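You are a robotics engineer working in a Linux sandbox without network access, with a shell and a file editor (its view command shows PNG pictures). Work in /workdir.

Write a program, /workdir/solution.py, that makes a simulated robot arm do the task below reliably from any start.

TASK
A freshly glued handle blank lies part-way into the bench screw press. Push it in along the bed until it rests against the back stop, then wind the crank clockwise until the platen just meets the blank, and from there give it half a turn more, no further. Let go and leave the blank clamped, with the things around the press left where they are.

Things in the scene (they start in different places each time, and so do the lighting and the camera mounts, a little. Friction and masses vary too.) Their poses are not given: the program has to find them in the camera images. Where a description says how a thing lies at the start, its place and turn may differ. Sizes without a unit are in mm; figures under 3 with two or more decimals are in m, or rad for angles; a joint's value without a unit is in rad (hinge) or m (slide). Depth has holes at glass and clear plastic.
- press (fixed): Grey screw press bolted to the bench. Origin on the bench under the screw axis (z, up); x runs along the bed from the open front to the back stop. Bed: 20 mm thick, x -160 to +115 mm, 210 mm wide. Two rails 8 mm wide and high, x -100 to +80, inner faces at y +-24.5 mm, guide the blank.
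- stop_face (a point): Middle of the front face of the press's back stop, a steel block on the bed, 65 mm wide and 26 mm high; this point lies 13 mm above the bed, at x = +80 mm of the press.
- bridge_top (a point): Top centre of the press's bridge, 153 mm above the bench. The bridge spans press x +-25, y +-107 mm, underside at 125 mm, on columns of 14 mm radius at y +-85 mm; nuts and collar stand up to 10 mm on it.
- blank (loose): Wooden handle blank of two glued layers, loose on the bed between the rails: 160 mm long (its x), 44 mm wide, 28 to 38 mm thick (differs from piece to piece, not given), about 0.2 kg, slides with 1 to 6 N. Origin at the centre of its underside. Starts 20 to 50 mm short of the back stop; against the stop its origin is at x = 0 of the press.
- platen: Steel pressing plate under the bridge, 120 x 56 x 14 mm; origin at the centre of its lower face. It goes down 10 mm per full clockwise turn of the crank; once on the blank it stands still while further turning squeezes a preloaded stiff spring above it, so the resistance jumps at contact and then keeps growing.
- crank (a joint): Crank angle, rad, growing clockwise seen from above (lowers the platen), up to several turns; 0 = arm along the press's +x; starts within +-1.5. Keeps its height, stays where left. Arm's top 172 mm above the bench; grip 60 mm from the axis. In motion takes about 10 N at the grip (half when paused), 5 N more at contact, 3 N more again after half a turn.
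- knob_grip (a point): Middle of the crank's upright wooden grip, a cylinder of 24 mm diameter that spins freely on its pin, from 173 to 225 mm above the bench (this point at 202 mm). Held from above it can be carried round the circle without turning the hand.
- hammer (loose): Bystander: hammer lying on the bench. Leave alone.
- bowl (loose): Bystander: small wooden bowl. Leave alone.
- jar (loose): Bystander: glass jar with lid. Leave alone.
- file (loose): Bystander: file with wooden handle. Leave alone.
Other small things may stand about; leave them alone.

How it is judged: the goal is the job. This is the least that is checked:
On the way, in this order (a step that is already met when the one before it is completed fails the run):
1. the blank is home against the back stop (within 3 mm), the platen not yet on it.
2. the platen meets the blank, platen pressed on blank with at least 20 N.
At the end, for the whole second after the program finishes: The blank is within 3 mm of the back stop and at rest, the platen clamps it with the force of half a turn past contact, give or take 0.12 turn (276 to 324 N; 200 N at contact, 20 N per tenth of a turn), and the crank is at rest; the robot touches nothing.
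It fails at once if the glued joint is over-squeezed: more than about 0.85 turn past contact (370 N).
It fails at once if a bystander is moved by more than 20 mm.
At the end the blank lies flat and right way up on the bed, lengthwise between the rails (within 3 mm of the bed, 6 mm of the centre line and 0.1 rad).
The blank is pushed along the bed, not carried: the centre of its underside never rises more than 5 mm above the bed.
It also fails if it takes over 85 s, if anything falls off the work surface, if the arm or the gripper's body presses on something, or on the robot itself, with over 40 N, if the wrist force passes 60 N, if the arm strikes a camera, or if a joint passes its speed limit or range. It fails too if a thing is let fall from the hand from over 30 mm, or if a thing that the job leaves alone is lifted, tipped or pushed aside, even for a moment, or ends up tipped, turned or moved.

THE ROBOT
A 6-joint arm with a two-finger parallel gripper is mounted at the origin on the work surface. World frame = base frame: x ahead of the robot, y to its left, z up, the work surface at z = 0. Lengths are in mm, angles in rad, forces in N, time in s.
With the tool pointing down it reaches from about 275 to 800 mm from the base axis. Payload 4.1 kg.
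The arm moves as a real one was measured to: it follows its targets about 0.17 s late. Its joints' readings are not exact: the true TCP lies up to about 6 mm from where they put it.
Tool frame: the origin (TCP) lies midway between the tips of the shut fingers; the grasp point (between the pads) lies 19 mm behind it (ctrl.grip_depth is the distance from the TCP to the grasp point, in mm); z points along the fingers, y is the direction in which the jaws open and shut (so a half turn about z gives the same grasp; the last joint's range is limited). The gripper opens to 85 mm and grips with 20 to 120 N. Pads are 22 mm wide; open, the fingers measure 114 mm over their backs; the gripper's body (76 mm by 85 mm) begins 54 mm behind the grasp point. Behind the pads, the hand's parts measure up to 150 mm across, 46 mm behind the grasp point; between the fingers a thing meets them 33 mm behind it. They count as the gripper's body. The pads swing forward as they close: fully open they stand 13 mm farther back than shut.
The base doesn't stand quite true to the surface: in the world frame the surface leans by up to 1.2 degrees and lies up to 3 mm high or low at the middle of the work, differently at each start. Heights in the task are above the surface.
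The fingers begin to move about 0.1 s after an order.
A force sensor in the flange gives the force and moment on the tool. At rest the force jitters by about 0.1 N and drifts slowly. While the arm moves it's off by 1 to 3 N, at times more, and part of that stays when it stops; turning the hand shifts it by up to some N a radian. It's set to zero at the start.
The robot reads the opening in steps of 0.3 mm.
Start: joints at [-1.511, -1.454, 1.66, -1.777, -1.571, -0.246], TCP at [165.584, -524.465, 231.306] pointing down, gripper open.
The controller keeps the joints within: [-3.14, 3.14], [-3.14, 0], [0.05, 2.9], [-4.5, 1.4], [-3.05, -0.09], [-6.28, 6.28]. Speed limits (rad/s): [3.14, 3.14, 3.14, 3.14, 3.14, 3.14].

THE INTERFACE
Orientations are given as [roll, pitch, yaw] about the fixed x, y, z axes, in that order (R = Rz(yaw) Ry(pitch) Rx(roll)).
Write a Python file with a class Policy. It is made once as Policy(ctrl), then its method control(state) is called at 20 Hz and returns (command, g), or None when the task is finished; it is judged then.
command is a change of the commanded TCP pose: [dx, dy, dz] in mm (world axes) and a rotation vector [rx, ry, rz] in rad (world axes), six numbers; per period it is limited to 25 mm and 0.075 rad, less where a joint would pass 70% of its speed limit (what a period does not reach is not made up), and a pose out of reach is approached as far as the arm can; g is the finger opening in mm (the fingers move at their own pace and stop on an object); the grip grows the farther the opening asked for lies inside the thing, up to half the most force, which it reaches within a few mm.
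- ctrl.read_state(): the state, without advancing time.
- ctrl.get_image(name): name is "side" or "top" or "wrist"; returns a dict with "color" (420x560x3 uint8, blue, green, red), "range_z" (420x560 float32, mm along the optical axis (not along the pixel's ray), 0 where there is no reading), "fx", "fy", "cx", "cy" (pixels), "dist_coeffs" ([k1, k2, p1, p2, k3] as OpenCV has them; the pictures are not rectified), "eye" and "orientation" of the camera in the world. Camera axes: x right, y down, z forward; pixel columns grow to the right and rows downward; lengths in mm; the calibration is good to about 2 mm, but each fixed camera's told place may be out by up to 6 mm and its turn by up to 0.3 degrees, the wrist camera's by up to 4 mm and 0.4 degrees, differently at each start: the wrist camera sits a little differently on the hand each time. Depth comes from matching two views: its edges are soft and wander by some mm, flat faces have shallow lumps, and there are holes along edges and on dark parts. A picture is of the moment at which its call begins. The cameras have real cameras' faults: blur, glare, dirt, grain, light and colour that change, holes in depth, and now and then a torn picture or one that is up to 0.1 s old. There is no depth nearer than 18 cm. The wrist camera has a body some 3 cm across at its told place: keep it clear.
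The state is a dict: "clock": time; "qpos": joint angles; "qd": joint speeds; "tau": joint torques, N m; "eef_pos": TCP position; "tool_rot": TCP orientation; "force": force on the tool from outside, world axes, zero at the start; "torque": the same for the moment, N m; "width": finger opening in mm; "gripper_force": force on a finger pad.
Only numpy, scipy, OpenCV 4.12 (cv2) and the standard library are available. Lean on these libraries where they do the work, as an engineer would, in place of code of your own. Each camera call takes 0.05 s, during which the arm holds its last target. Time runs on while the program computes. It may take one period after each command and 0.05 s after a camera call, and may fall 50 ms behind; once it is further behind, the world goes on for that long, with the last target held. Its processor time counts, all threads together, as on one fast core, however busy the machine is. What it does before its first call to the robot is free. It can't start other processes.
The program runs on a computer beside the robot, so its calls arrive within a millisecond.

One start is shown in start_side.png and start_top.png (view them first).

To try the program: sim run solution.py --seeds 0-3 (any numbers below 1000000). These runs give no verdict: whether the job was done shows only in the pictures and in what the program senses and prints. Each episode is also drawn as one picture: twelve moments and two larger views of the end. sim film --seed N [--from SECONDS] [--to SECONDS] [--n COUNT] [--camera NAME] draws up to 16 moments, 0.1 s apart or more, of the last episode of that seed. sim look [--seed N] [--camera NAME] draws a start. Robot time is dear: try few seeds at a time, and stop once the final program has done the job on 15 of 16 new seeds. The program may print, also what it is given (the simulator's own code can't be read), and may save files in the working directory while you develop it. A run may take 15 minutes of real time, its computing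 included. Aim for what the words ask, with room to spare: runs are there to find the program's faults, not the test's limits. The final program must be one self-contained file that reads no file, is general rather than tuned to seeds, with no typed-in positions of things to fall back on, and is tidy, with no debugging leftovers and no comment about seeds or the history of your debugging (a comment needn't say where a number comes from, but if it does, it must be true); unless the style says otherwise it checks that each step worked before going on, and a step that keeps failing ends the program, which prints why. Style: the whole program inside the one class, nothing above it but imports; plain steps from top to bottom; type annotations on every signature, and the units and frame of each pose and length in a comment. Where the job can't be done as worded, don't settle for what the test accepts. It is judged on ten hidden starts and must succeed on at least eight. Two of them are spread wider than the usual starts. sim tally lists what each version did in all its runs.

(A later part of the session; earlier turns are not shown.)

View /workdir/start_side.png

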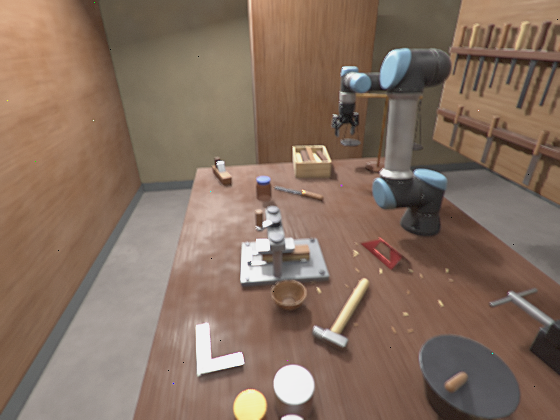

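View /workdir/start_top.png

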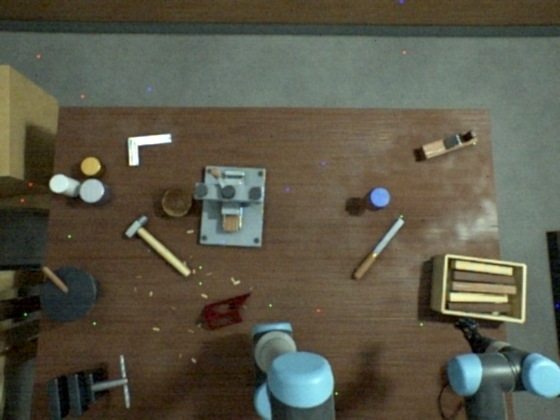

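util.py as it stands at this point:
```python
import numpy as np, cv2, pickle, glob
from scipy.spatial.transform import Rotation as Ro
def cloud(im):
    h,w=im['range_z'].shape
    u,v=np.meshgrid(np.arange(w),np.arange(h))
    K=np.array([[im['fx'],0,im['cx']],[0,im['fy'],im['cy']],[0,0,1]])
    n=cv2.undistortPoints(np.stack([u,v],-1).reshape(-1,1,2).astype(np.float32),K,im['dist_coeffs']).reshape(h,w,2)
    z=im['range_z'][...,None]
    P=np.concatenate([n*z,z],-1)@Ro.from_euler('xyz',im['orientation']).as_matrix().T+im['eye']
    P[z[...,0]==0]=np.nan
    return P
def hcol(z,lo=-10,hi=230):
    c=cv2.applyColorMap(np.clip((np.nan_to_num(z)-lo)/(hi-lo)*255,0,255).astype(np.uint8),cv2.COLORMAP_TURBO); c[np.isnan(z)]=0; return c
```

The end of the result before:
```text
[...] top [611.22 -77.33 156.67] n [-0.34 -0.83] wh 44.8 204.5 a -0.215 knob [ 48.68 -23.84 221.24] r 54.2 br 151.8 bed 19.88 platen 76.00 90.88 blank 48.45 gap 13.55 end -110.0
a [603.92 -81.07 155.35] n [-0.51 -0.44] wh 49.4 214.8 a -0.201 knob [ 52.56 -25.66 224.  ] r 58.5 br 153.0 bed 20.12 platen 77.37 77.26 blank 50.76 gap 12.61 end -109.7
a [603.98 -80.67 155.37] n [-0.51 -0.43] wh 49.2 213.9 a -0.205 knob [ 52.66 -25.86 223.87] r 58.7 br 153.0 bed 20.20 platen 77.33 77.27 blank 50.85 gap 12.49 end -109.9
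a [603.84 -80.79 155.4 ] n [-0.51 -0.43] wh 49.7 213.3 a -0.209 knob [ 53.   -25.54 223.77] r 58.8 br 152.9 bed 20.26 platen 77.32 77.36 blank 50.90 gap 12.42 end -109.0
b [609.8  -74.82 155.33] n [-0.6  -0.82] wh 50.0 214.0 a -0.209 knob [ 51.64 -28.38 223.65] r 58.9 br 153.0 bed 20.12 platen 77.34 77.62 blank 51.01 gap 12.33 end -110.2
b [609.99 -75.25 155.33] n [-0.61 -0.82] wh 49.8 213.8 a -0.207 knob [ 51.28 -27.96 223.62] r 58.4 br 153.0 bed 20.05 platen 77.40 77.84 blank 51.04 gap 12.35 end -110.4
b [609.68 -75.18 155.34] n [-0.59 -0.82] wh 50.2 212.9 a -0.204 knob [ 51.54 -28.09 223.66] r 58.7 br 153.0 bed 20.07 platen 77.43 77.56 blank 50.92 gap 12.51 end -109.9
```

```bash
cd /workdir; cat > solution.py <<'E'
from typing import Any, Generator, Optional

import cv2
import numpy as np
from scipy.spatial.transform import Rotation


class Policy:
    """Push the blank home in the screw press and clamp it half a turn past contact.

    Lengths are in mm, angles in rad, forces in N, times in s. Frames:
      world: the robot's base.
      press: origin on the bench under the screw, x towards the back stop, z up the screw.
    A pose is a 4x4 matrix that takes points of its frame (mm) to the world.
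    Crank angles grow clockwise seen from above, from the press's +x.
    Steps are generators that yield one (command, finger opening) per period.
    """

    Order = tuple[np.ndarray, float]
    Steps = Generator[Order, None, Any]

    class Failure(Exception):
        """A step did not work; the message says why."""

    PERIOD = 0.05  # s
    TRIES = 3

    # The press: mm, press frame.
    BED_Z = 20.0
    BRIDGE_Z = 153.0
    BRIDGE_SIZE = (50.0, 214.0)  # along x, y
    PLATEN_THICKNESS = 14.0
    PITCH = 10.0  # platen travel per turn
    CRANK_RADIUS = 60.0
    KNOB_TOP_Z = 225.0
    KNOB_DIAMETER = 24.0
    HOME_END_X = -80.0  # near end of the blank when it is against the stop

    # TCP heights: mm, press frame.
    VIEW_Z = 350.0
    CLEAR_Z = 260.0  # above the knob
    PUSH_Z = 35.0  # above the rails, below the top of the thinnest blank
    GRASP_Z = 206.0  # of the grasp point, on the knob

    # The hand: mm.
    PAD_HALF_WIDTH = 11.0
    WIDE_OPEN = 85.0
    KNOB_OPEN = 60.0

    def __init__(self, ctrl: Any) -> None:
        self.ctrl = ctrl
        self.state = ctrl.read_state()
        self.target = np.array(self.state["eef_pos"], float)  # commanded TCP: mm, world
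        self.target_rot = Rotation.from_euler("xyz", self.state["tool_rot"])  # tool to world
        self.opening = self.WIDE_OPEN  # commanded, mm
        self.press = np.eye(4)  # pose of the press, set by find_press
        self.force_zero = np.zeros(3)  # sensor reading with nothing touched: N, world
        self.steps = self.job()

    def control(self, state: dict) -> Optional[Order]:
        self.state = state
        try:
            return next(self.steps, None)
        except self.Failure as failure:
            print(f"Stopped: {failure}")
            return None

    # ------------------------------------------------------------------ the job

    def job(self) -> Steps:
        yield from self.find_press()
        scene = yield from self.survey_press()
        scene = yield from self.seat_blank(scene)
        yield from self.grasp_knob(scene["crank"])
        yield from self.wind(scene["crank"], scene["gap"])
        yield from self.let_go()

    def find_press(self) -> Steps:
        """Get the rough pose of the press from the top camera."""
        for _ in range(3 * self.TRIES):
            pose = self.locate_press(self.point_cloud("top"))
            if pose is not None:
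                self.press = pose
                return
            yield from self.wait(0.2)
        raise self.Failure("the top camera does not show the press")

    def survey_press(self) -> Steps:
        """Look twice, the hand half a turn apart: the camera's mounting error cancels in the mean."""
        yield from self.move(np.append(self.target[:2], self.VIEW_Z))
        yield from self.swing(self.to_world([-50.0, 0.0, self.VIEW_Z]), self.hand_rotation(0.0))
        first = yield from self.look()
        yield from self.move(self.to_world([30.0, 0.0, self.VIEW_Z]), turn=-np.pi * self.press[:3, 2])
        second = yield from self.look()
        self.press = self.mean_pose([first["pose"], second["pose"]])
        return {key: (first[key] + second[key]) / 2 for key in ("crank", "gap", "end_x")}

    def seat_blank(self, scene: dict) -> Steps:
        """Push the blank home and look that it is. Returns the scene after the push."""
        for _ in range(self.TRIES):
            felt_stop = yield from self.push_blank(scene["end_x"])
            self.opening = self.WIDE_OPEN
            yield from self.move(self.to_world([30.0, 0.0, self.VIEW_Z]))
            seen = yield from self.look()
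            scene = {**scene, "end_x": seen["end_x"]}
            if felt_stop and abs(seen["end_x"] - self.HOME_END_X) < 3.0:
                return scene
        raise self.Failure(f"the blank does not seat: {self.HOME_END_X - scene['end_x']:.1f} mm short of the stop")

    def push_blank(self, end_x: float) -> Steps:
        """Push on the blank's near end (end_x: mm, press frame). Returns whether the stop was felt."""
        x = end_x - self.PAD_HALF_WIDTH - 14.0  # TCP: mm, press frame
        home_x = self.HOME_END_X - self.PAD_HALF_WIDTH
        self.opening = 0.0
        yield from self.move(self.to_world([x, 0.0, self.CLEAR_Z]), turn=self.turn_to(self.hand_rotation(np.pi)))
        yield from self.move(self.to_world([x, 0.0, self.PUSH_Z + 45.0]))
        yield from self.zero_force()
        clear = yield from self.move(self.to_world([x, 0.0, self.PUSH_Z]), speed=40.0, force_limit=10.0)
        yield from self.zero_force()

        felt_stop = False
        while clear and not felt_stop and x < home_x + 10.0:
            speed = np.clip(2.0 * (home_x - 5.0 - x), 3.0, 20.0)  # mm/s, creeping near the stop
            x += speed * self.PERIOD
            yield self.order(self.to_world([x, 0.0, self.PUSH_Z]))
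            felt_stop = -self.force()[0] > 13.0  # N, well above the blank's sliding friction

        yield from self.move(self.target - 15.0 * self.press[:3, 0], speed=40.0)
        yield from self.move(self.to_world([x - 15.0, 0.0, self.CLEAR_Z]))
        return felt_stop

    def grasp_knob(self, crank: float) -> Steps:
        """Take the knob from above (crank: its angle, rad)."""
        knob = self.CRANK_RADIUS * self.outward(crank)  # mm, press frame
        above = self.to_world(knob + [0.0, 0.0, self.CLEAR_Z])
        around = self.to_world(knob + [0.0, 0.0, self.GRASP_Z - self.ctrl.grip_depth])
        self.opening = self.KNOB_OPEN
        yield from self.move(above)
        yield from self.zero_force()
        clear = yield from self.move(around, speed=60.0, force_limit=10.0)
        yield from self.zero_force()
        for _ in range(40):
            self.opening = max(self.opening - (4.0 if self.opening > 38 else 1.0), 12.0)
            yield self.order(self.target + 0.01 * self.force()[1] * self.press[:3, 1])
        if abs(self.state["width"] - self.KNOB_DIAMETER) > 3:
            raise self.Failure("no knob")

    def wind(self, crank: float, gap: float) -> Steps:
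        centre = self.to_frame(self.press, self.target) - self.CRANK_RADIUS * self.outward(crank)
        expected = crank + 2 * np.pi * gap / self.PITCH
        goal = expected + np.pi
        angle, rate = crank, 0.0
        while angle < goal:
            rate = min(rate + 1.0 * self.PERIOD, 0.6, 0.1 + 2 * (goal - angle))
            angle += rate * self.PERIOD
            yield self.order(self.to_world(centre + self.CRANK_RADIUS * self.outward(angle)))
            arm = self.to_frame(self.press, self.state["eef_pos"]) - centre
            reached = angle + np.arctan2(arm @ self.outward(angle + np.pi / 2), arm @ self.outward(angle))
            force = self.force()
            out = self.outward(reached)
            centre += 0.005 * ((force @ out) * out + [0, 0, 0.5*force[2]])
            self.dbg = [reached - expected, -force @ self.outward(reached + np.pi / 2), force @ out, force[2], *centre]
        yield from self.wait(0.5)

    def let_go(self) -> Steps:
        self.dbg = None
        self.opening = self.KNOB_OPEN
        yield from self.wait(0.8)
        yield from self.move(self.target + 80.0 * self.press[:3, 2])
        self.opening = self.WIDE_OPEN
        yield from self.move(self.to_world([30.0, 0.0, self.VIEW_Z]))
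        yield from self.look()

    # ------------------------------------------------------------------ seeing

    def look(self) -> Steps:
        """Measure the press with the wrist camera; returns what measure does, over several pictures."""
        yield from self.wait(0.45)
        views = []
        for _ in range(4 * self.TRIES):
            view = self.measure(self.point_cloud("wrist"))
            if view is not None:
                views.append(view)
            if len(views) == 3:
                scene = {key: float(np.median([v[key] for v in views])) for key in ("crank", "gap", "end_x")}
                return {**scene, "pose": self.mean_pose([v["pose"] for v in views])}
            yield from self.wait(self.PERIOD)
        raise self.Failure("the wrist camera cannot make out the bridge, knob, platen and blank")

    def point_cloud(self, camera: str) -> np.ndarray:
        """Take a picture; returns a point per pixel (mm, world), NaN where there is no depth."""
        image = self.ctrl.get_image(camera)
        depth = np.where(image["range_z"] > 0, image["range_z"], np.nan)[..., None]
        rows, columns = depth.shape[:2]
        pixels = np.dstack(np.meshgrid(np.arange(columns), np.arange(rows))).astype(np.float32)
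        lens = np.array([[image["fx"], 0, image["cx"]], [0, image["fy"], image["cy"]], [0, 0, 1]])
        rays = cv2.undistortPoints(pixels.reshape(-1, 1, 2), lens, np.asarray(image["dist_coeffs"]))
        points = np.dstack([rays.reshape(rows, columns, 2) * depth, depth])  # mm, camera frame
        return points @ Rotation.from_euler("xyz", image["orientation"]).as_matrix().T + image["eye"]

    def locate_bench(self, cloud: np.ndarray) -> Optional[np.ndarray]:
        """Pose of a frame whose xy plane is the bench, from a cloud (mm, world)."""
        points = cloud[::4, ::4].reshape(-1, 3)
        points = points[np.abs(points[:, 2]) < 25.0]
        if len(points) < 500:
            return None
        basis = np.column_stack([points[:, :2], np.ones(len(points))])
        inliers = np.ones(len(points), bool)
        for tolerance in (12.0, 8.0, 5.0, 3.0, 3.0, 3.0):  # mm
            plane = np.linalg.lstsq(basis[inliers], points[inliers, 2], rcond=None)[0]
            inliers = np.abs(basis @ plane - points[:, 2]) < tolerance
        lean = Rotation.align_vectors([[-plane[0], -plane[1], 1.0]], [[0.0, 0.0, 1.0]])[0]
        return self.make_pose(lean, np.array([0.0, 0.0, plane[2]]))

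    def locate_press(self, cloud: np.ndarray) -> Optional[np.ndarray]:
        """Pose of the press from a cloud (mm, world): its bridge is a rectangle of known size and height."""
        bench = self.locate_bench(cloud)
        if bench is None:
            return None
        points = self.to_frame(bench, cloud)  # mm, bench frame
        above_bridge = points[..., 2] - self.BRIDGE_Z
        tall = ((above_bridge > -12.0) & (above_bridge < 80.0)).astype(np.uint8)
        level = ((above_bridge > -9.0) & (above_bridge < 13.0)).astype(np.uint8)
        level = cv2.morphologyEx(level, cv2.MORPH_OPEN, np.ones((3, 3))) > 0
        _, labels = cv2.connectedComponents(cv2.morphologyEx(tall, cv2.MORPH_CLOSE, np.ones((5, 5))))

        best, least_misfit = None, 35.0  # mm
        for label in np.flatnonzero(np.bincount(labels[level]) > 150):
            outline = points[level & (labels == label)][:, :2].astype(np.float32)
            centre, size, degrees = cv2.minAreaRect(outline)
            misfit = np.abs(np.sort(size) - self.BRIDGE_SIZE).sum()
            if misfit < least_misfit:
                yaw = Rotation.from_euler("z", degrees - 90.0 * (size[0] > size[1]), degrees=True)
                best, least_misfit = bench @ self.make_pose(yaw, np.append(centre, 0.0)), misfit
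        if best is None:
            return None

        # The bed reaches farther from the bridge at the front than at the back.
        x, y, z = self.to_frame(best, cloud[::2, ::2].reshape(-1, 3)).T
        bed = (np.abs(x) > 120.0) & (np.abs(x) < 155.0) & (np.abs(y) < 95.0) & (np.abs(z - self.BED_Z) < 8.0)
        if not bed.any():
            return None
        return best if np.median(x[bed]) < 0 else best @ np.diag([-1.0, -1.0, 1.0, 1.0])

    def measure(self, cloud: np.ndarray) -> Optional[dict]:
        """From a cloud (mm, world): the press's pose, the crank's angle (rad), the gap from platen
        to blank (mm) and the x of the blank's near end (mm, press frame). None if any is not seen."""
        pose = self.locate_press(cloud)
        if pose is None:
            return None
        x, y, z = self.to_frame(pose, cloud.reshape(-1, 3)).T
        middle = np.abs(y) < 16.0
        knob = (np.abs(z - self.KNOB_TOP_Z) < 6.0) & (np.abs(np.hypot(x, y) - self.CRANK_RADIUS) < 20.0)
        platen = middle & (x > -55.0) & (x < -35.0) & (z > 55.0) & (z < 125.0)
        blank = middle & (x > -95.0) & (x < -66.0) & (z > 43.0) & (z < 63.0)
        if min(knob.sum(), platen.sum(), blank.sum()) < 40:
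            return None
        blank_z = np.median(z[blank])
        blank_top = middle & (x > -160.0) & (x < -66.0) & (np.abs(z - blank_z) < 4.0)
        return {
            "pose": pose,
            "crank": -np.arctan2(y[knob].mean(), x[knob].mean()),
            "gap": np.median(z[platen]) - self.PLATEN_THICKNESS - blank_z,
            "end_x": np.percentile(x[blank_top], 2),
        }

    # ------------------------------------------------------------------ moving and feeling

    def order(self, position: np.ndarray, turn: Optional[np.ndarray] = None) -> Order:
        """One period's order: TCP to position (mm, world), turned by a rotation vector (rad, world)."""
        turn = np.zeros(3) if turn is None else turn
        command = np.concatenate([position - self.target, turn])
        self.target = position
        self.target_rot = Rotation.from_rotvec(turn) * self.target_rot
        return command, self.opening

    def move(self, goal: np.ndarray, turn: Optional[np.ndarray] = None, speed: float = 180.0,
             force_limit: float = np.inf) -> Steps:
        """Ease the TCP straight to goal (mm, world) at a mean speed (mm/s), turning by a rotation vector
        (rad, world). Returns False if it stopped short because the force passed force_limit (N)."""
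        turn = np.zeros(3) if turn is None else turn
        way = goal - self.target
        duration = max(np.linalg.norm(way) / speed, np.linalg.norm(turn) / 0.9, 0.4)  # s
        progress = (1 - np.cos(np.linspace(0, np.pi, int(duration / self.PERIOD) + 2))) / 2
        for share in np.diff(progress):
            yield self.order(self.target + share * way, share * turn)
            if np.linalg.norm(self.force()) > force_limit:
                return False
        return True

    def swing(self, goal, rot):
        yield from self.move(goal, turn=self.turn_to(rot))

    def wait(self, seconds: float) -> Steps:
        for _ in range(round(seconds / self.PERIOD)):
            yield self.order(self.target)

    def zero_force(self) -> Steps:
        """Let the arm settle, then take the present reading as no force."""
        yield from self.wait(0.35)
        readings = []
        for _ in range(4):
            yield self.order(self.target)
            readings.append(self.state["force"])
        self.force_zero = np.mean(readings, axis=0)

    def force(self) -> np.ndarray:
        """Force on the tool: N, press axes."""
        return (self.state["force"] - self.force_zero) @ self.press[:3, :3]

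    # ------------------------------------------------------------------ geometry

    def hand_rotation(self, yaw: float) -> Rotation:
        """Tool to world for fingers down the screw axis, the camera at yaw (rad) from the press's +x."""
        return Rotation.from_matrix(self.press[:3, :3]) * Rotation.from_euler("xyz", [np.pi, 0.0, yaw])

    def turn_to(self, rotation: Rotation) -> np.ndarray:
        """Rotation vector (rad, world) from the commanded orientation to this one."""
        return (rotation * self.target_rot.inv()).as_rotvec()

    def to_world(self, point: Any) -> np.ndarray:
        """A point of the press frame in the world (mm)."""
        return self.press[:3, :3] @ point + self.press[:3, 3]

    @staticmethod
    def to_frame(pose: np.ndarray, points: np.ndarray) -> np.ndarray:
        """World points in the frame of a pose (mm)."""
        return (points - pose[:3, 3]) @ pose[:3, :3]

    @staticmethod
    def make_pose(rotation: Rotation, origin: np.ndarray) -> np.ndarray:
        """Pose matrix from a rotation and an origin (mm), both in the parent frame."""
        pose = np.eye(4)
        pose[:3, :3], pose[:3, 3] = rotation.as_matrix(), origin
        return pose

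    def mean_pose(self, poses: list[np.ndarray]) -> np.ndarray:
        """Mean of poses (mm, world)."""
        stack = np.array(poses)
        return self.make_pose(Rotation.from_matrix(stack[:, :3, :3]).mean(), stack[:, :3, 3].mean(axis=0))

    @staticmethod
    def outward(crank: float) -> np.ndarray:
        """Unit vector (press axes) along the crank's arm at this angle (rad)."""
        return np.array([np.cos(crank), -np.sin(crank), 0.0])
E
cat > dbg_tail.py <<'E'

import pickle, time
_P=Policy
class Policy(_P):
    def __init__(s,c):
        s.log=[];s.dbg=None;s.extra={}; super().__init__(c)
    def look(s,*a,**k):
        r=yield from super().look(*a,**k)
        p=r['pose']
        print('look t=%.1f'%s.state['clock'],{k:round(float(v),2) for k,v in r.items() if k!='pose'},p[:3,3].round(1),'yaw %.3f'%np.arctan2(p[1,0],p[0,0]))
        return r
    def control(s,st):
        r=super().control(st)
        g=s.steps; names=[]
        while g is not None and g.gi_frame is not None: names.append(g.__name__); g=g.gi_yieldfrom
        s.log.append(dict(t=st['clock'],ph=names,p=s.to_frame(s.press,st['eef_pos']),c=s.to_frame(s.press,s.target),f=s.force(),tq=st['torque'],w=st['width'],gf=st['gripper_force'],dbg=s.dbg,q=st['qpos']))
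        if r is None:
            n='data/l_%d_%d.pkl'%tuple(s.press[:2,3]); print(n); pickle.dump(s.log,open(n,'wb'))
        return r
E
cat > go.sh <<'E'
mkdir -p old; mv data/l_* old/ 2>/dev/null; cat solution.py dbg_tail.py > dbg.py; sim run dbg.py --seeds $1
E
sh go.sh 0-2; python3 -c "import matplotlib"
```

```text
seed 0: ran (46.2 s)
  peaks (forces smoothed over 0.04 s; joint_speed as a share of its limit): {'wrist_N': 25.3, 'joint_speed': 0.45}
  printed:
    look t=4.3 {'crank': 1.29, 'gap': 8.49, 'end_x': -103.68} [ 560.9 -150.1    4.9] yaw -0.240
    look t=8.6 {'crank': 1.34, 'gap': 8.57, 'end_x': -104.13} [ 566.3 -148.4    4.9] yaw -0.240
    look t=20.9 {'crank': 1.33, 'gap': 8.85, 'end_x': -78.53} [ 566.2 -148.     4.9] yaw -0.237
    Stopped: the wrist camera cannot make out the bridge, knob, platen and blank
    data/l_563_-149.pkl
seed 1: ran (52.0 s)
  peaks (forces smoothed over 0.04 s; joint_speed as a share of its limit): {'wrist_N': 23.42, 'joint_speed': 0.45}
  printed:
    look t=5.1 {'crank': -1.41, 'gap': 12.51, 'end_x': -117.03} [586.9  24.6   4.2] yaw 0.226
    look t=9.3 {'crank': -1.42, 'gap': 12.68, 'end_x': -118.15} [590.8  23.2   4.2] yaw 0.230
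    look t=22.4 {'crank': -1.43, 'gap': 12.79, 'end_x': -78.77} [590.8  23.4   4.2] yaw 0.227
    Stopped: the wrist camera cannot make out the bridge, knob, platen and blank
    data/l_588_23.pkl
seed 2: ran (50.05 s)
  peaks (forces smoothed over 0.04 s; joint_speed as a share of its limit): {'wrist_N': 23.0, 'joint_speed': 0.45}
  printed:
    look t=4.8 {'crank': 0.45, 'gap': 12.45, 'end_x': -108.14} [605.1 -79.5   2.3] yaw -0.209
    look t=8.9 {'crank': 0.5, 'gap': 12.46, 'end_x': -110.11} [611.2 -72.7   2.4] yaw -0.204
    look t=21.8 {'crank': 0.5, 'gap': 12.69, 'end_x': -78.57} [611.1 -72.9   2.4] yaw -0.205
    look t=48.7 {'crank': -1.18, 'gap': 0.37, 'end_x': -78.63} [611.2 -72.9   2.4] yaw -0.204
    data/l_608_-76.pkl
seed 0 drawn, picture: /workdir/pics/film_13_0.png
seed 1 drawn, picture: /workdir/pics/film_13_1.png
seed 2 drawn, picture: /workdir/pics/film_13_2.png
3 run
Traceback (most recent call last):
  File "<string>", line 1, in <module>
    import matplotlib
ModuleNotFoundError: No module named 'matplotlib'
```

```bash
cd /workdir; cat > pl.py <<'E'
from util import *
import sys
COL=[(0,0,220),(0,150,0),(220,0,0),(0,160,200),(180,0,180)]
def plot(x,ys,lo,hi,step,xs,title,W=620,H=300):
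    im=np.full((H,W,3),255,np.uint8); x=np.asarray(x)
    if len(x)<2: return im
    X=lambda v:((v-x.min())/(np.ptp(x)+1e-9)*(W-40)+30); Y=lambda v:(H-15-(v-lo)/(hi-lo)*(H-30))
    for v in np.arange(lo,hi+.1,step):
        cv2.line(im,(30,int(Y(v))),(W,int(Y(v))),(215,)*3); cv2.putText(im,'%g'%v,(0,int(Y(v))),0,.4,(0,0,0))
    for v in np.arange(np.ceil(x.min()/xs)*xs,x.max(),xs):
        cv2.line(im,(int(X(v)),0),(int(X(v)),H-15),(215,)*3); cv2.putText(im,'%g'%v,(int(X(v)),H-3),0,.4,(0,0,0))
    for y,c in zip(ys,COL): cv2.polylines(im,[np.c_[X(x),Y(np.asarray(y))].astype(np.int32)],False,c,1,cv2.LINE_AA)
    cv2.putText(im,title,(40,12),0,.45,(0,0,0)); return im
if __name__=='__main__':
  rows=[]
  for f in sorted(glob.glob('data/l_*'))[:5]:
    L=pickle.load(open(f,'rb'))
    a=[l for l in L if 'push_blank' in l['ph'] and l['p'][2]<60]
    g=[l for l in L if 'grasp_knob' in l['ph'] and l['p'][2]<200]
    w=np.array([l['dbg'] for l in L if l['dbg'] is not None])
    rows.append(np.hstack([plot([l['t'] for l in a],list(np.array([l['f'] for l in a]).T)+[[l['p'][0]+91 for l in a]],-30,10,5,1,f+' push'),
      plot([l['t'] for l in g],list(np.array([l['f'] for l in g]).T)+[[l['w']-24 for l in g],[l['gf']/4 for l in g]],-20,20,5,1,'grasp',400),
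      plot(w[:,0],list(w[:,1:4].T)+list((w[:,4:6]-w[0,4:6]).T),-10,25,5,1,'wind tang(r) rad(g) z(b) centre',850)]))
  cv2.imwrite('a.png',np.vstack(rows))
E
python3 pl.py
```

View /workdir/a.png

View /workdir/pics/film_13_0.png

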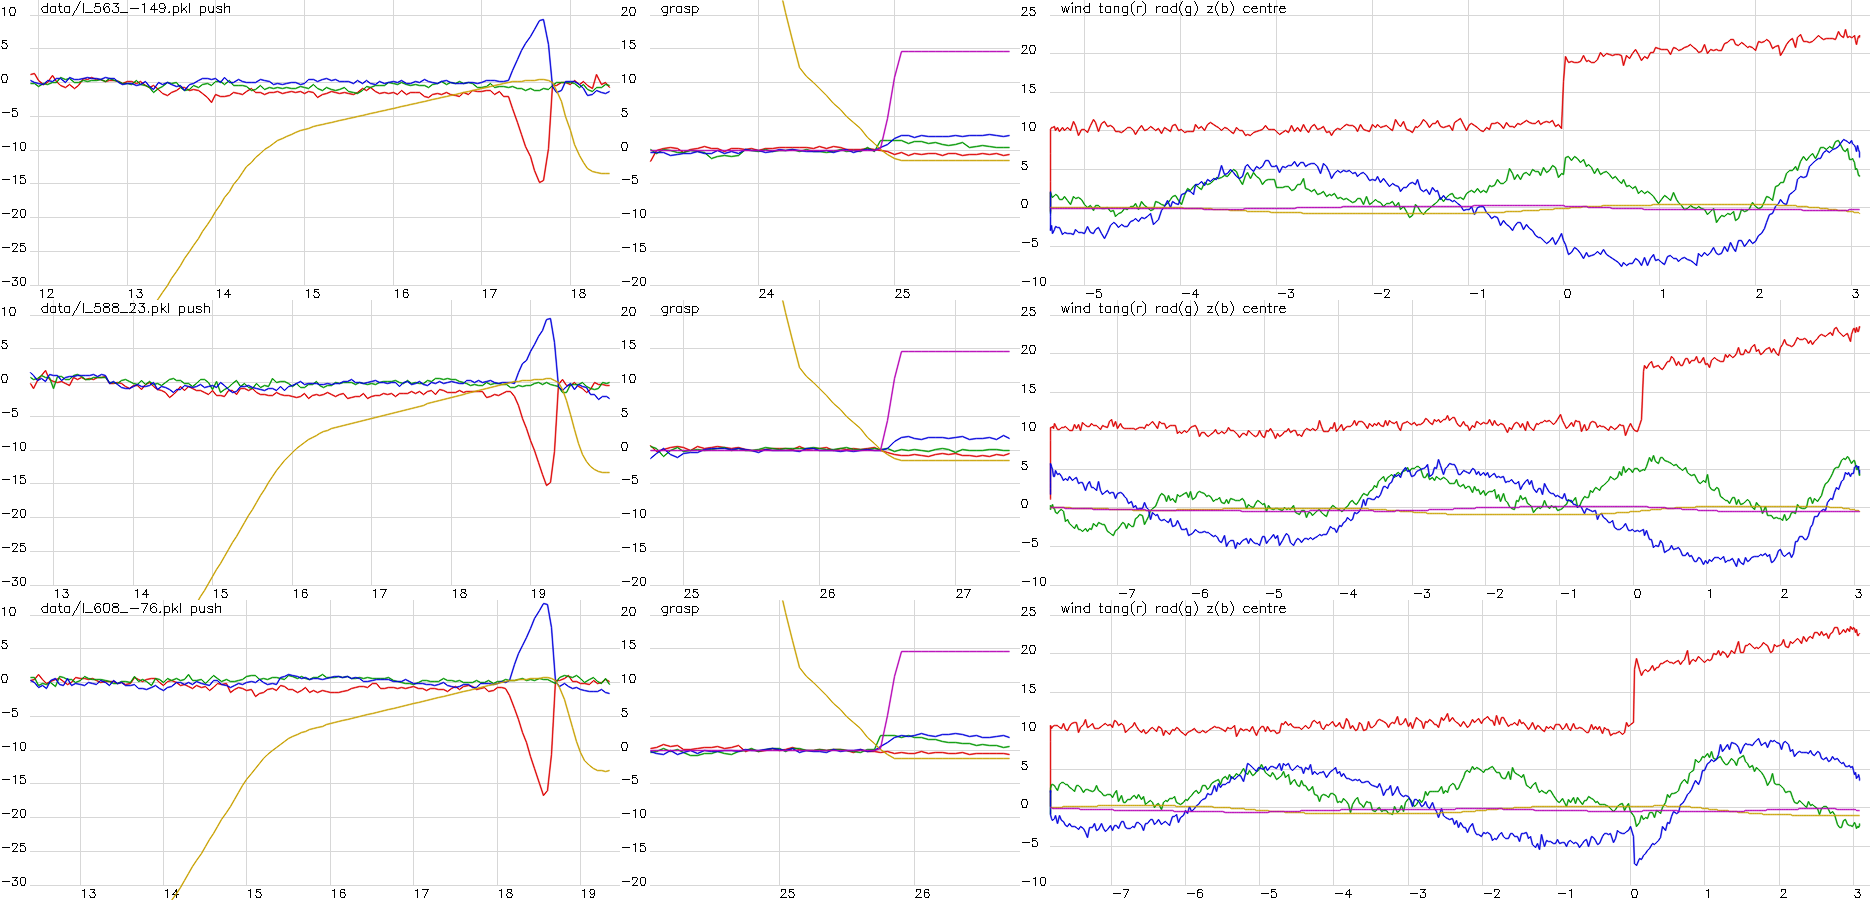

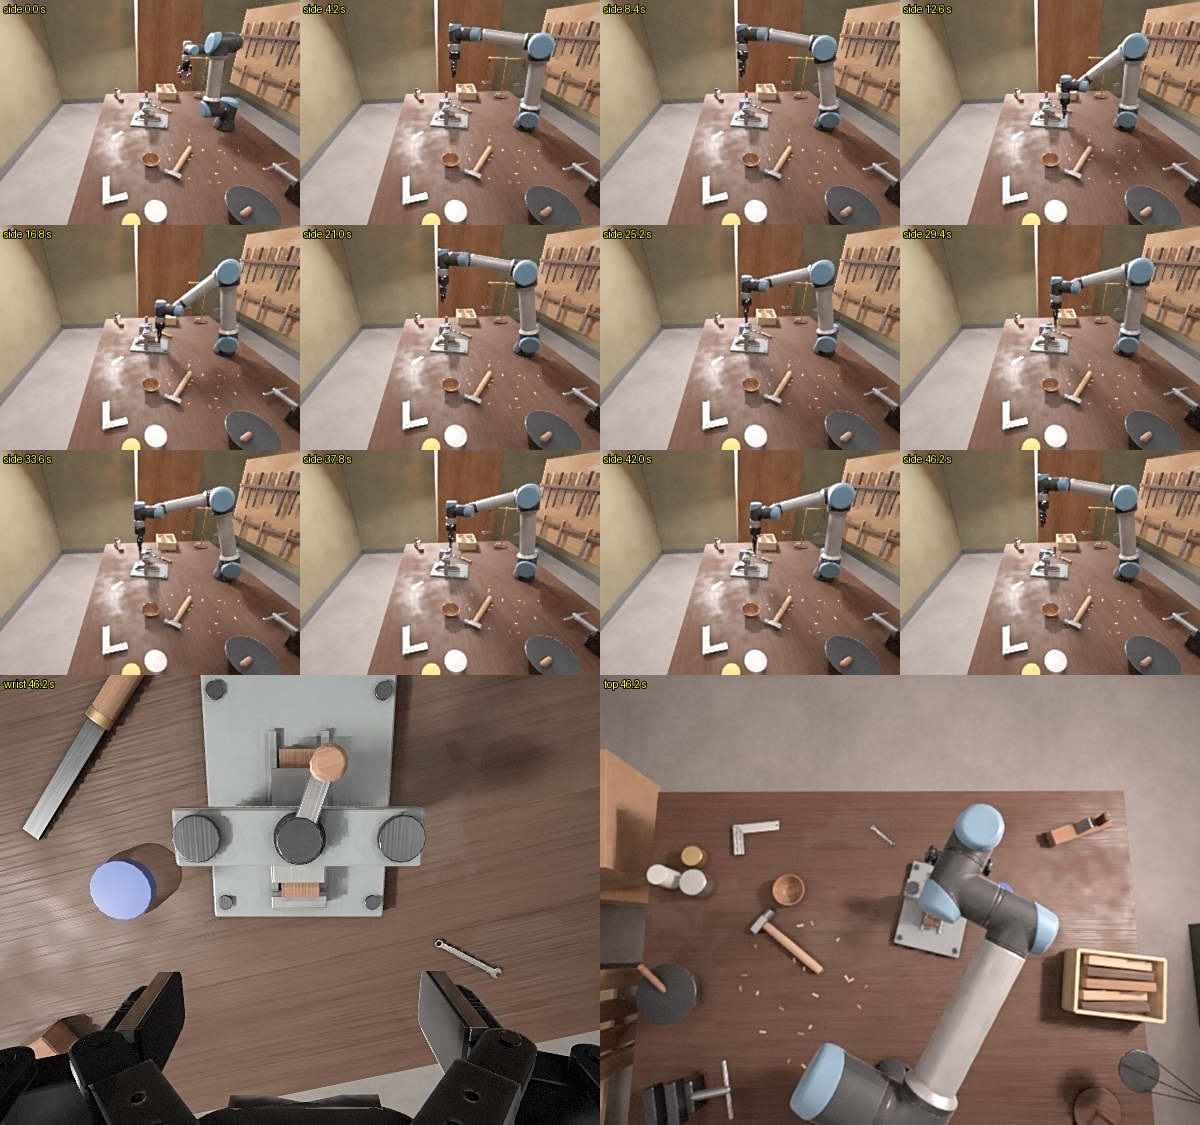

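```bash
cd /workdir; cat > ed.py <<'E'
s=open('solution.py').read()
def between(a,b,new):
    global s
    i=s.index(a); j=s.index(b,i); s=s[:i]+new+s[j:]
def rep(a,b):
    global s
    assert s.count(a)==1,a; s=s.replace(a,b)

between("    # TCP heights: mm","    def __init__",'''    # Places of the TCP: mm, press frame.
    VIEW_FROM_BACK = (-50.0, 0.0, 350.0)  # camera on the +x side of the hand
    VIEW_FROM_FRONT = (30.0, 0.0, 350.0)  # camera on the -x side, as for the rest of the job
    CLEAR_Z = 260.0  # above the knob
    PUSH_Z = 35.0  # above the rails, below the top of the thinnest blank
    GRASP_Z = 206.0  # of the grasp point, on the knob

    # The hand: mm.
    PAD_HALF_WIDTH = 11.0
    WIDE_OPEN = 85.0
    KNOB_OPEN = 60.0
    KNOB_SHUT = 12.0

    # Forces: N.
    BUMP_FORCE = 10.0  # an unexpected touch
    STOP_FORCE = 13.0  # well above the blank's sliding friction
    CONTACT_JUMP = 3.0  # least jump in the crank's resistance that counts as contact
    JAM_FORCE = 45.0

    # Winding.
    WIND_RATE = 0.6  # rad/s
    CONTACT_WINDOW = 0.6 * np.pi  # rad, either side of where the camera expects contact
    GIVE = 0.1  # mm/s per N with which the hand yields to side loads

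''')

between("    def job(self)","    def push_blank",'''    def job(self) -> Steps:
        yield from self.find_press()
        scene = yield from self.survey_press()
        yield from self.seat_blank(scene["end_x"])
        crank = yield from self.grasp_knob(scene["crank"])
        expected_contact = scene["crank"] + 2 * np.pi * scene["gap"] / self.PITCH  # crank angle, rad
        try:
            contact = yield from self.wind(crank, expected_contact)
        except self.Failure:
            yield from self.let_go()
            raise
        yield from self.let_go()
        yield from self.check_crank(contact)

    def find_press(self) -> Steps:
        """Get the rough pose of the press from the top camera."""
        for _ in range(4 * self.TRIES):
            pose = self.locate_press(self.point_cloud("top"), size_tolerance=60.0)
            if pose is not None:
                self.press = pose
                return
            yield from self.wait(0.2)
        raise self.Failure("the top camera does not show the press")

    def survey_press(self) -> Steps:
        """Look twice, the hand half a turn apart, so that the camera's sideways mounting error cancels.
        Refines the press's pose and returns the mean measurements (see measure)."""
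        wanted = ("crank", "gap", "end_x")
        yield from self.move(self.to_world(self.VIEW_FROM_BACK), turn=self.turn_to(0.0))
        first = yield from self.look(*wanted)
        self.press = first["pose"]
        yield from self.move(self.to_world(self.VIEW_FROM_FRONT), turn=-np.pi * self.press[:3, 2])
        second = yield from self.look(*wanted)
        self.press = self.mean_pose([first["pose"], second["pose"]])
        return {name: (first[name] + second[name]) / 2 for name in wanted}

    def seat_blank(self, end_x: float) -> Steps:
        """Push the blank (near end at end_x: mm, press frame) until it is both felt and seen to be home."""
        for _ in range(self.TRIES):
            felt_stop = yield from self.push_blank(end_x)
            end_x = yield from self.look_again("end_x")
            if felt_stop and end_x > self.HOME_END_X - 2.0:
                return
        raise self.Failure(f"the blank does not seat (stop felt: {felt_stop}, "
                           f"seen {self.HOME_END_X - end_x:.1f} mm short)")

''')
rep("self.turn_to(self.hand_rotation(np.pi))","self.turn_to(np.pi)")
rep("speed=40.0, force_limit=10.0","speed=40.0, force_limit=self.BUMP_FORCE")
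rep("> 13.0  # N, well above the blank's sliding friction","> self.STOP_FORCE")
rep("home_x = self.HOME_END_X - self.PAD_HALF_WIDTH\n","home_x = self.HOME_END_X - self.PAD_HALF_WIDTH  # TCP with the blank home: mm, press frame\n")

between("    def grasp_knob","    def point_cloud",'''    def grasp_knob(self, crank: float) -> Steps:
        """Take the knob from above, the crank seen at this angle (rad). Returns the angle it is held at."""
        for _ in range(self.TRIES):
            knob = self.CRANK_RADIUS * self.outward(crank)  # mm, press frame
            around = self.to_world(knob + [0.0, 0.0, self.GRASP_Z - self.ctrl.grip_depth])  # TCP: mm, world
            self.opening = self.KNOB_OPEN
            yield from self.move(self.to_world(knob + [0.0, 0.0, self.CLEAR_Z]))
            yield from self.zero_force()
            if (yield from self.move(around, speed=60.0, force_limit=self.BUMP_FORCE)):
                yield from self.close_on_knob()
                if self.holding_knob():
                    return crank
            yield from self.let_go()
            crank = yield from self.look_again("crank")
        raise self.Failure("the fingers do not get hold of the knob")

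    def close_on_knob(self) -> Steps:
        """Shut the fingers slowly, yielding along the jaws so that the hand centres itself on the knob."""
        yield from self.zero_force()
        for seconds in np.arange(0.0, 2.0, self.PERIOD):
            self.opening = float(np.interp(seconds, [0.0, 0.3, 1.5], [self.KNOB_OPEN, 36.0, self.KNOB_SHUT]))
            yield self.order(self.target + 2 * self.GIVE * self.PERIOD * self.force()[1] * self.press[:3, 1])

    def wind(self, crank: float, expected_contact: float) -> Steps:
        """Carry the knob round from the angle crank to half a turn past the felt contact, and return the
        angle of that contact. Only a jump in resistance near expected_contact counts. Angles in rad."""
        # Centre of the TCP's circle: mm, press frame.
        centre = self.to_frame(self.press, self.target) - self.CRANK_RADIUS * self.outward(crank)
        angle, rate = crank, 0.0  # commanded: rad, rad/s
        goal = expected_contact + self.CONTACT_WINDOW
        contact, largest_jump = None, self.CONTACT_JUMP
        angles, resistances = [], []  # measured at full speed: rad, N

        while angle < goal:
            rate = min(rate + 0.05, self.WIND_RATE, 0.1 + 2.0 * (goal - angle))
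            angle += rate * self.PERIOD
            yield self.order(self.to_world(centre + self.CRANK_RADIUS * self.outward(angle)))

            force = self.force()
            if np.linalg.norm(force) > self.JAM_FORCE:
                raise self.Failure(f"the crank jams ({np.linalg.norm(force):.0f} N at the knob)")
            if not self.holding_knob():
                raise self.Failure("the knob slipped out of the fingers")

            # The arm lags its target, so resolve the force where the hand really is.
            x, y, _ = self.to_frame(self.press, self.state["eef_pos"]) - centre
            reached = angle + self.wrap(-np.arctan2(y, x) - angle)
            radial, ahead = self.outward(reached), self.outward(reached + np.pi / 2)
            centre += self.GIVE * self.PERIOD * ((force @ radial) * radial + [0.0, 0.0, force[2] / 2])

            # Contact is the largest step between two adjoining half seconds of resistance.
            if rate == self.WIND_RATE:
                angles.append(reached)
                resistances.append(-force @ ahead)
            if len(resistances) >= 20:
                jump = np.mean(resistances[-10:]) - np.mean(resistances[-20:-10])
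                if jump > largest_jump and abs(angles[-10] - expected_contact) < self.CONTACT_WINDOW:
                    contact, largest_jump = angles[-10], jump
                    goal = contact + np.pi

        yield from self.wait(0.5)
        if contact is None:
            raise self.Failure("no jump in resistance where the platen should meet the blank")
        return contact

    def let_go(self) -> Steps:
        """Open the fingers and rise clear of the knob."""
        self.opening = self.KNOB_OPEN
        yield from self.wait(0.8)
        if self.state["width"] < self.KNOB_DIAMETER + 10.0:
            raise self.Failure("the fingers do not open")
        x, y, _ = self.to_frame(self.press, self.target)  # mm, press frame
        yield from self.move(self.to_world([x, y, self.CLEAR_Z]))

    def check_crank(self, contact: float) -> Steps:
        """See that the crank was left half a turn past the angle of contact (rad)."""
        crank = yield from self.look_again("crank")
        turns = 0.5 + self.wrap(crank - contact - np.pi) / (2 * np.pi)
        if abs(turns - 0.5) > 0.06:
            raise self.Failure(f"the crank stands {turns:.2f} turn past contact instead of half a turn")
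        print(f"Done: the blank is home and clamped {turns:.2f} turn past contact.")

    # ------------------------------------------------------------------ seeing

    def look(self, *wanted: str) -> Steps:
        """The press's pose and the wanted measurements (see measure), from three good wrist pictures."""
        views = []
        for sidestep in (0.0, 30.0, -60.0):  # mm along the press's y, to get out of glare
            if sidestep:
                yield from self.move(self.target + sidestep * self.press[:3, 1])
            yield from self.wait(0.45)
            for _ in range(6):
                view = self.measure(self.point_cloud("wrist"))
                if all(name in view for name in wanted):
                    views.append(view)
                if len(views) == 3:
                    scene = {name: float(np.median([v[name] for v in views])) for name in wanted}
                    return {**scene, "pose": self.mean_pose([v["pose"] for v in views])}
                yield from self.wait(self.PERIOD)
        raise self.Failure(f"the wrist camera cannot measure the press ({', '.join(wanted)})")

    def look_again(self, name: str) -> Steps:
        """Go back above the press and return one measurement (see measure)."""
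        self.opening = self.WIDE_OPEN
        yield from self.move(self.to_world(self.VIEW_FROM_FRONT))
        return (yield from self.look(name))[name]

''')
between("    def locate_press","        bench = self.locate_bench",'''    def locate_press(self, cloud: np.ndarray, size_tolerance: float) -> Optional[np.ndarray]:
        """Pose of the press from a cloud (mm, world): its bridge is a rectangle at a known height
        whose size is right to within size_tolerance (mm)."""
''')
rep("None, 35.0  # mm","None, size_tolerance")
between("    def measure(","    # ------------------------------------------------------------------ moving",'''    def measure(self, cloud: np.ndarray) -> dict:
        """Whichever of these a close cloud (mm, world) shows:
        pose: of the press (mm, world); crank: its angle (rad); gap: from platen down to blank (mm);
        end_x: the near end of the blank (mm, press frame)."""
        pose = self.locate_press(cloud, size_tolerance=10.0)
        if pose is None:
            return {}
        x, y, z = self.to_frame(pose, cloud.reshape(-1, 3)).T  # mm, press frame
        middle = np.abs(y) < 16.0
        knob = (np.abs(z - self.KNOB_TOP_Z) < 6.0) & (np.abs(np.hypot(x, y) - self.CRANK_RADIUS) < 20.0)
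        platen = middle & (x > -55.0) & (x < -35.0) & (z > 55.0) & (z < 125.0)
        blank = middle & (x > -95.0) & (x < -66.0) & (z > 43.0) & (z < 63.0)

        seen = {"pose": pose}
        if knob.sum() > 40:
            seen["crank"] = -np.arctan2(y[knob].mean(), x[knob].mean())
        if blank.sum() > 40:
            blank_z = np.median(z[blank])
            blank_top = middle & (x > -160.0) & (x < -66.0) & (np.abs(z - blank_z) < 4.0)
            seen["end_x"] = np.percentile(x[blank_top], 2)
            if platen.sum() > 40:
                seen["gap"] = np.median(z[platen]) - self.PLATEN_THICKNESS - blank_z
        return seen

''')
between("    def swing","    def wait","")
rep('''    # ------------------------------------------------------------------ geometry
''','''    def holding_knob(self) -> bool:
        """Whether the fingers squeeze something as wide as the knob."""
        return abs(self.state["width"] - self.KNOB_DIAMETER) < 5.0 and self.state["gripper_force"] > 15.0

    # ------------------------------------------------------------------ geometry
''')
between("    def hand_rotation","    def to_world",'''    def turn_to(self, yaw: float) -> np.ndarray:
        """Rotation vector (rad, world) that points the fingers down the screw axis,
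        with the camera at yaw (rad) from the press's +x."""
        wanted = Rotation.from_matrix(self.press[:3, :3]) * Rotation.from_euler("xyz", [np.pi, 0.0, yaw])
        return (wanted * self.target_rot.inv()).as_rotvec()

''')
rep('''    def wait(self, seconds: float) -> Steps:
''','''    def wait(self, seconds: float) -> Steps:
        """Hold the present target."""
''')
s+='''
    @staticmethod
    def wrap(angle: float) -> float:
        """The same angle within half a turn of zero (rad)."""
        return (angle + np.pi) % (2 * np.pi) - np.pi
'''
open('solution.py','w').write(s)

t=open('dbg_tail.py').read()
t=t.replace("    def control(s,st):",'''    def measure(s,c):
        r=super().measure(c)
        if len(r)<2: print('bad picture',list(r))
        return r
    def wind(s,crank,e):
        s.wg=super().wind(crank,e)
        for o in s.wg:
            L=dict(s.wg.gi_frame.f_locals)
            if 'ahead' in L:
                f=L['force']; s.dbg=[L['reached']-e,-f@L['ahead'],f@L['radial'],f[2],*L['centre']]
            yield o
        s.dbg=None
        print('contact-expected %.2f rad jump %.1f'%(L['contact']-e,L['largest_jump']))
        return L['contact']
    def control(s,st):''')
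open('dbg_tail.py','w').write(t)
E
python3 ed.py && sh go.sh 3-6 && python3 pl.py
```

View /workdir/a.png

```text
seed 3: ran (48.3 s)
  peaks (forces smoothed over 0.04 s; joint_speed as a share of its limit): {'wrist_N': 23.38, 'joint_speed': 0.45}
  printed:
    look t=3.9 {'crank': -1.15, 'gap': 10.71, 'end_x': -122.46} [495.2 -39.9   2.4] yaw 0.040
    look t=8.1 {'crank': -1.16, 'gap': 10.61, 'end_x': -124.24} [494.8 -37.5   2.5] yaw 0.045
    look t=21.8 {'end_x': -78.67} [494.9 -37.6   2.5] yaw 0.042
    contact-expected -0.05 rad jump 7.8
    look t=47.0 {'crank': 2.29} [494.6 -37.7   2.5] yaw 0.042
    Done: the blank is home and clamped 0.49 turn past contact.
    data/l_495_-38.pkl
seed 4: ran (44.45 s)
  peaks (forces smoothed over 0.04 s; joint_speed as a share of its limit): {'wrist_N': 23.32, 'joint_speed': 0.44}
  printed:
    look t=4.8 {'crank': 0.12, 'gap': 6.89, 'end_x': -108.22} [548.6 104.    3.3] yaw -0.206
    look t=9.0 {'crank': 0.16, 'gap': 6.84, 'end_x': -109.87} [548.9 107.1   3.2] yaw -0.208
    look t=21.7 {'end_x': -78.59} [548.7 106.5   3.2] yaw -0.209
    contact-expected 0.15 rad jump 7.7
    look t=43.1 {'crank': 1.43} [548.6 106.5   3.2] yaw -0.210
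    Done: the blank is home and clamped 0.50 turn past contact.
    data/l_548_105.pkl
seed 5: ran (51.25 s)
  peaks (forces smoothed over 0.04 s; joint_speed as a share of its limit): {'wrist_N': 24.76, 'joint_speed': 0.45}
  printed:
    look t=4.3 {'crank': 1.49, 'gap': 12.89, 'end_x': -124.63} [585.8   4.2   3.8] yaw -0.113
    look t=8.6 {'crank': 1.52, 'gap': 13.1, 'end_x': -124.72} [579.7  11.5   3.8] yaw -0.111
    look t=22.1 {'end_x': -78.74} [579.7  11.6   3.8] yaw -0.115
    contact-expected 0.10 rad jump 8.4
    look t=49.9 {'crank': 0.31} [579.6  11.1   3.8] yaw -0.109
    Done: the blank is home and clamped 0.49 turn past contact.
    data/l_582_7.pkl
seed 6: ran (47.35 s)
  peaks (forces smoothed over 0.04 s; joint_speed as a share of its limit): {'wrist_N': 22.54, 'joint_speed': 0.45}
  printed:
    look t=4.0 {'crank': -1.13, 'gap': 11.08, 'end_x': -97.5} [541.7 -64.    8. ] yaw -0.061
    look t=8.2 {'crank': -1.13, 'gap': 11.03, 'end_x': -98.47} [542.9 -58.9   8. ] yaw -0.060
    look t=20.4 {'end_x': -77.61} [542.9 -59.4   8. ] yaw -0.062
    contact-expected -0.00 rad jump 8.4
    look t=46.0 {'crank': 2.61} [543.1 -59.2   8. ] yaw -0.059
    Done: the blank is home and clamped 0.49 turn past contact.
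    data/l_542_-61.pkl
seed 3 drawn, picture: /workdir/pics/film_17_3.png
seed 4 drawn, picture: /workdir/pics/film_17_4.png
seed 5 drawn, picture: /workdir/pics/film_17_5.png
seed 6 drawn, picture: /workdir/pics/film_17_6.png
4 run
```

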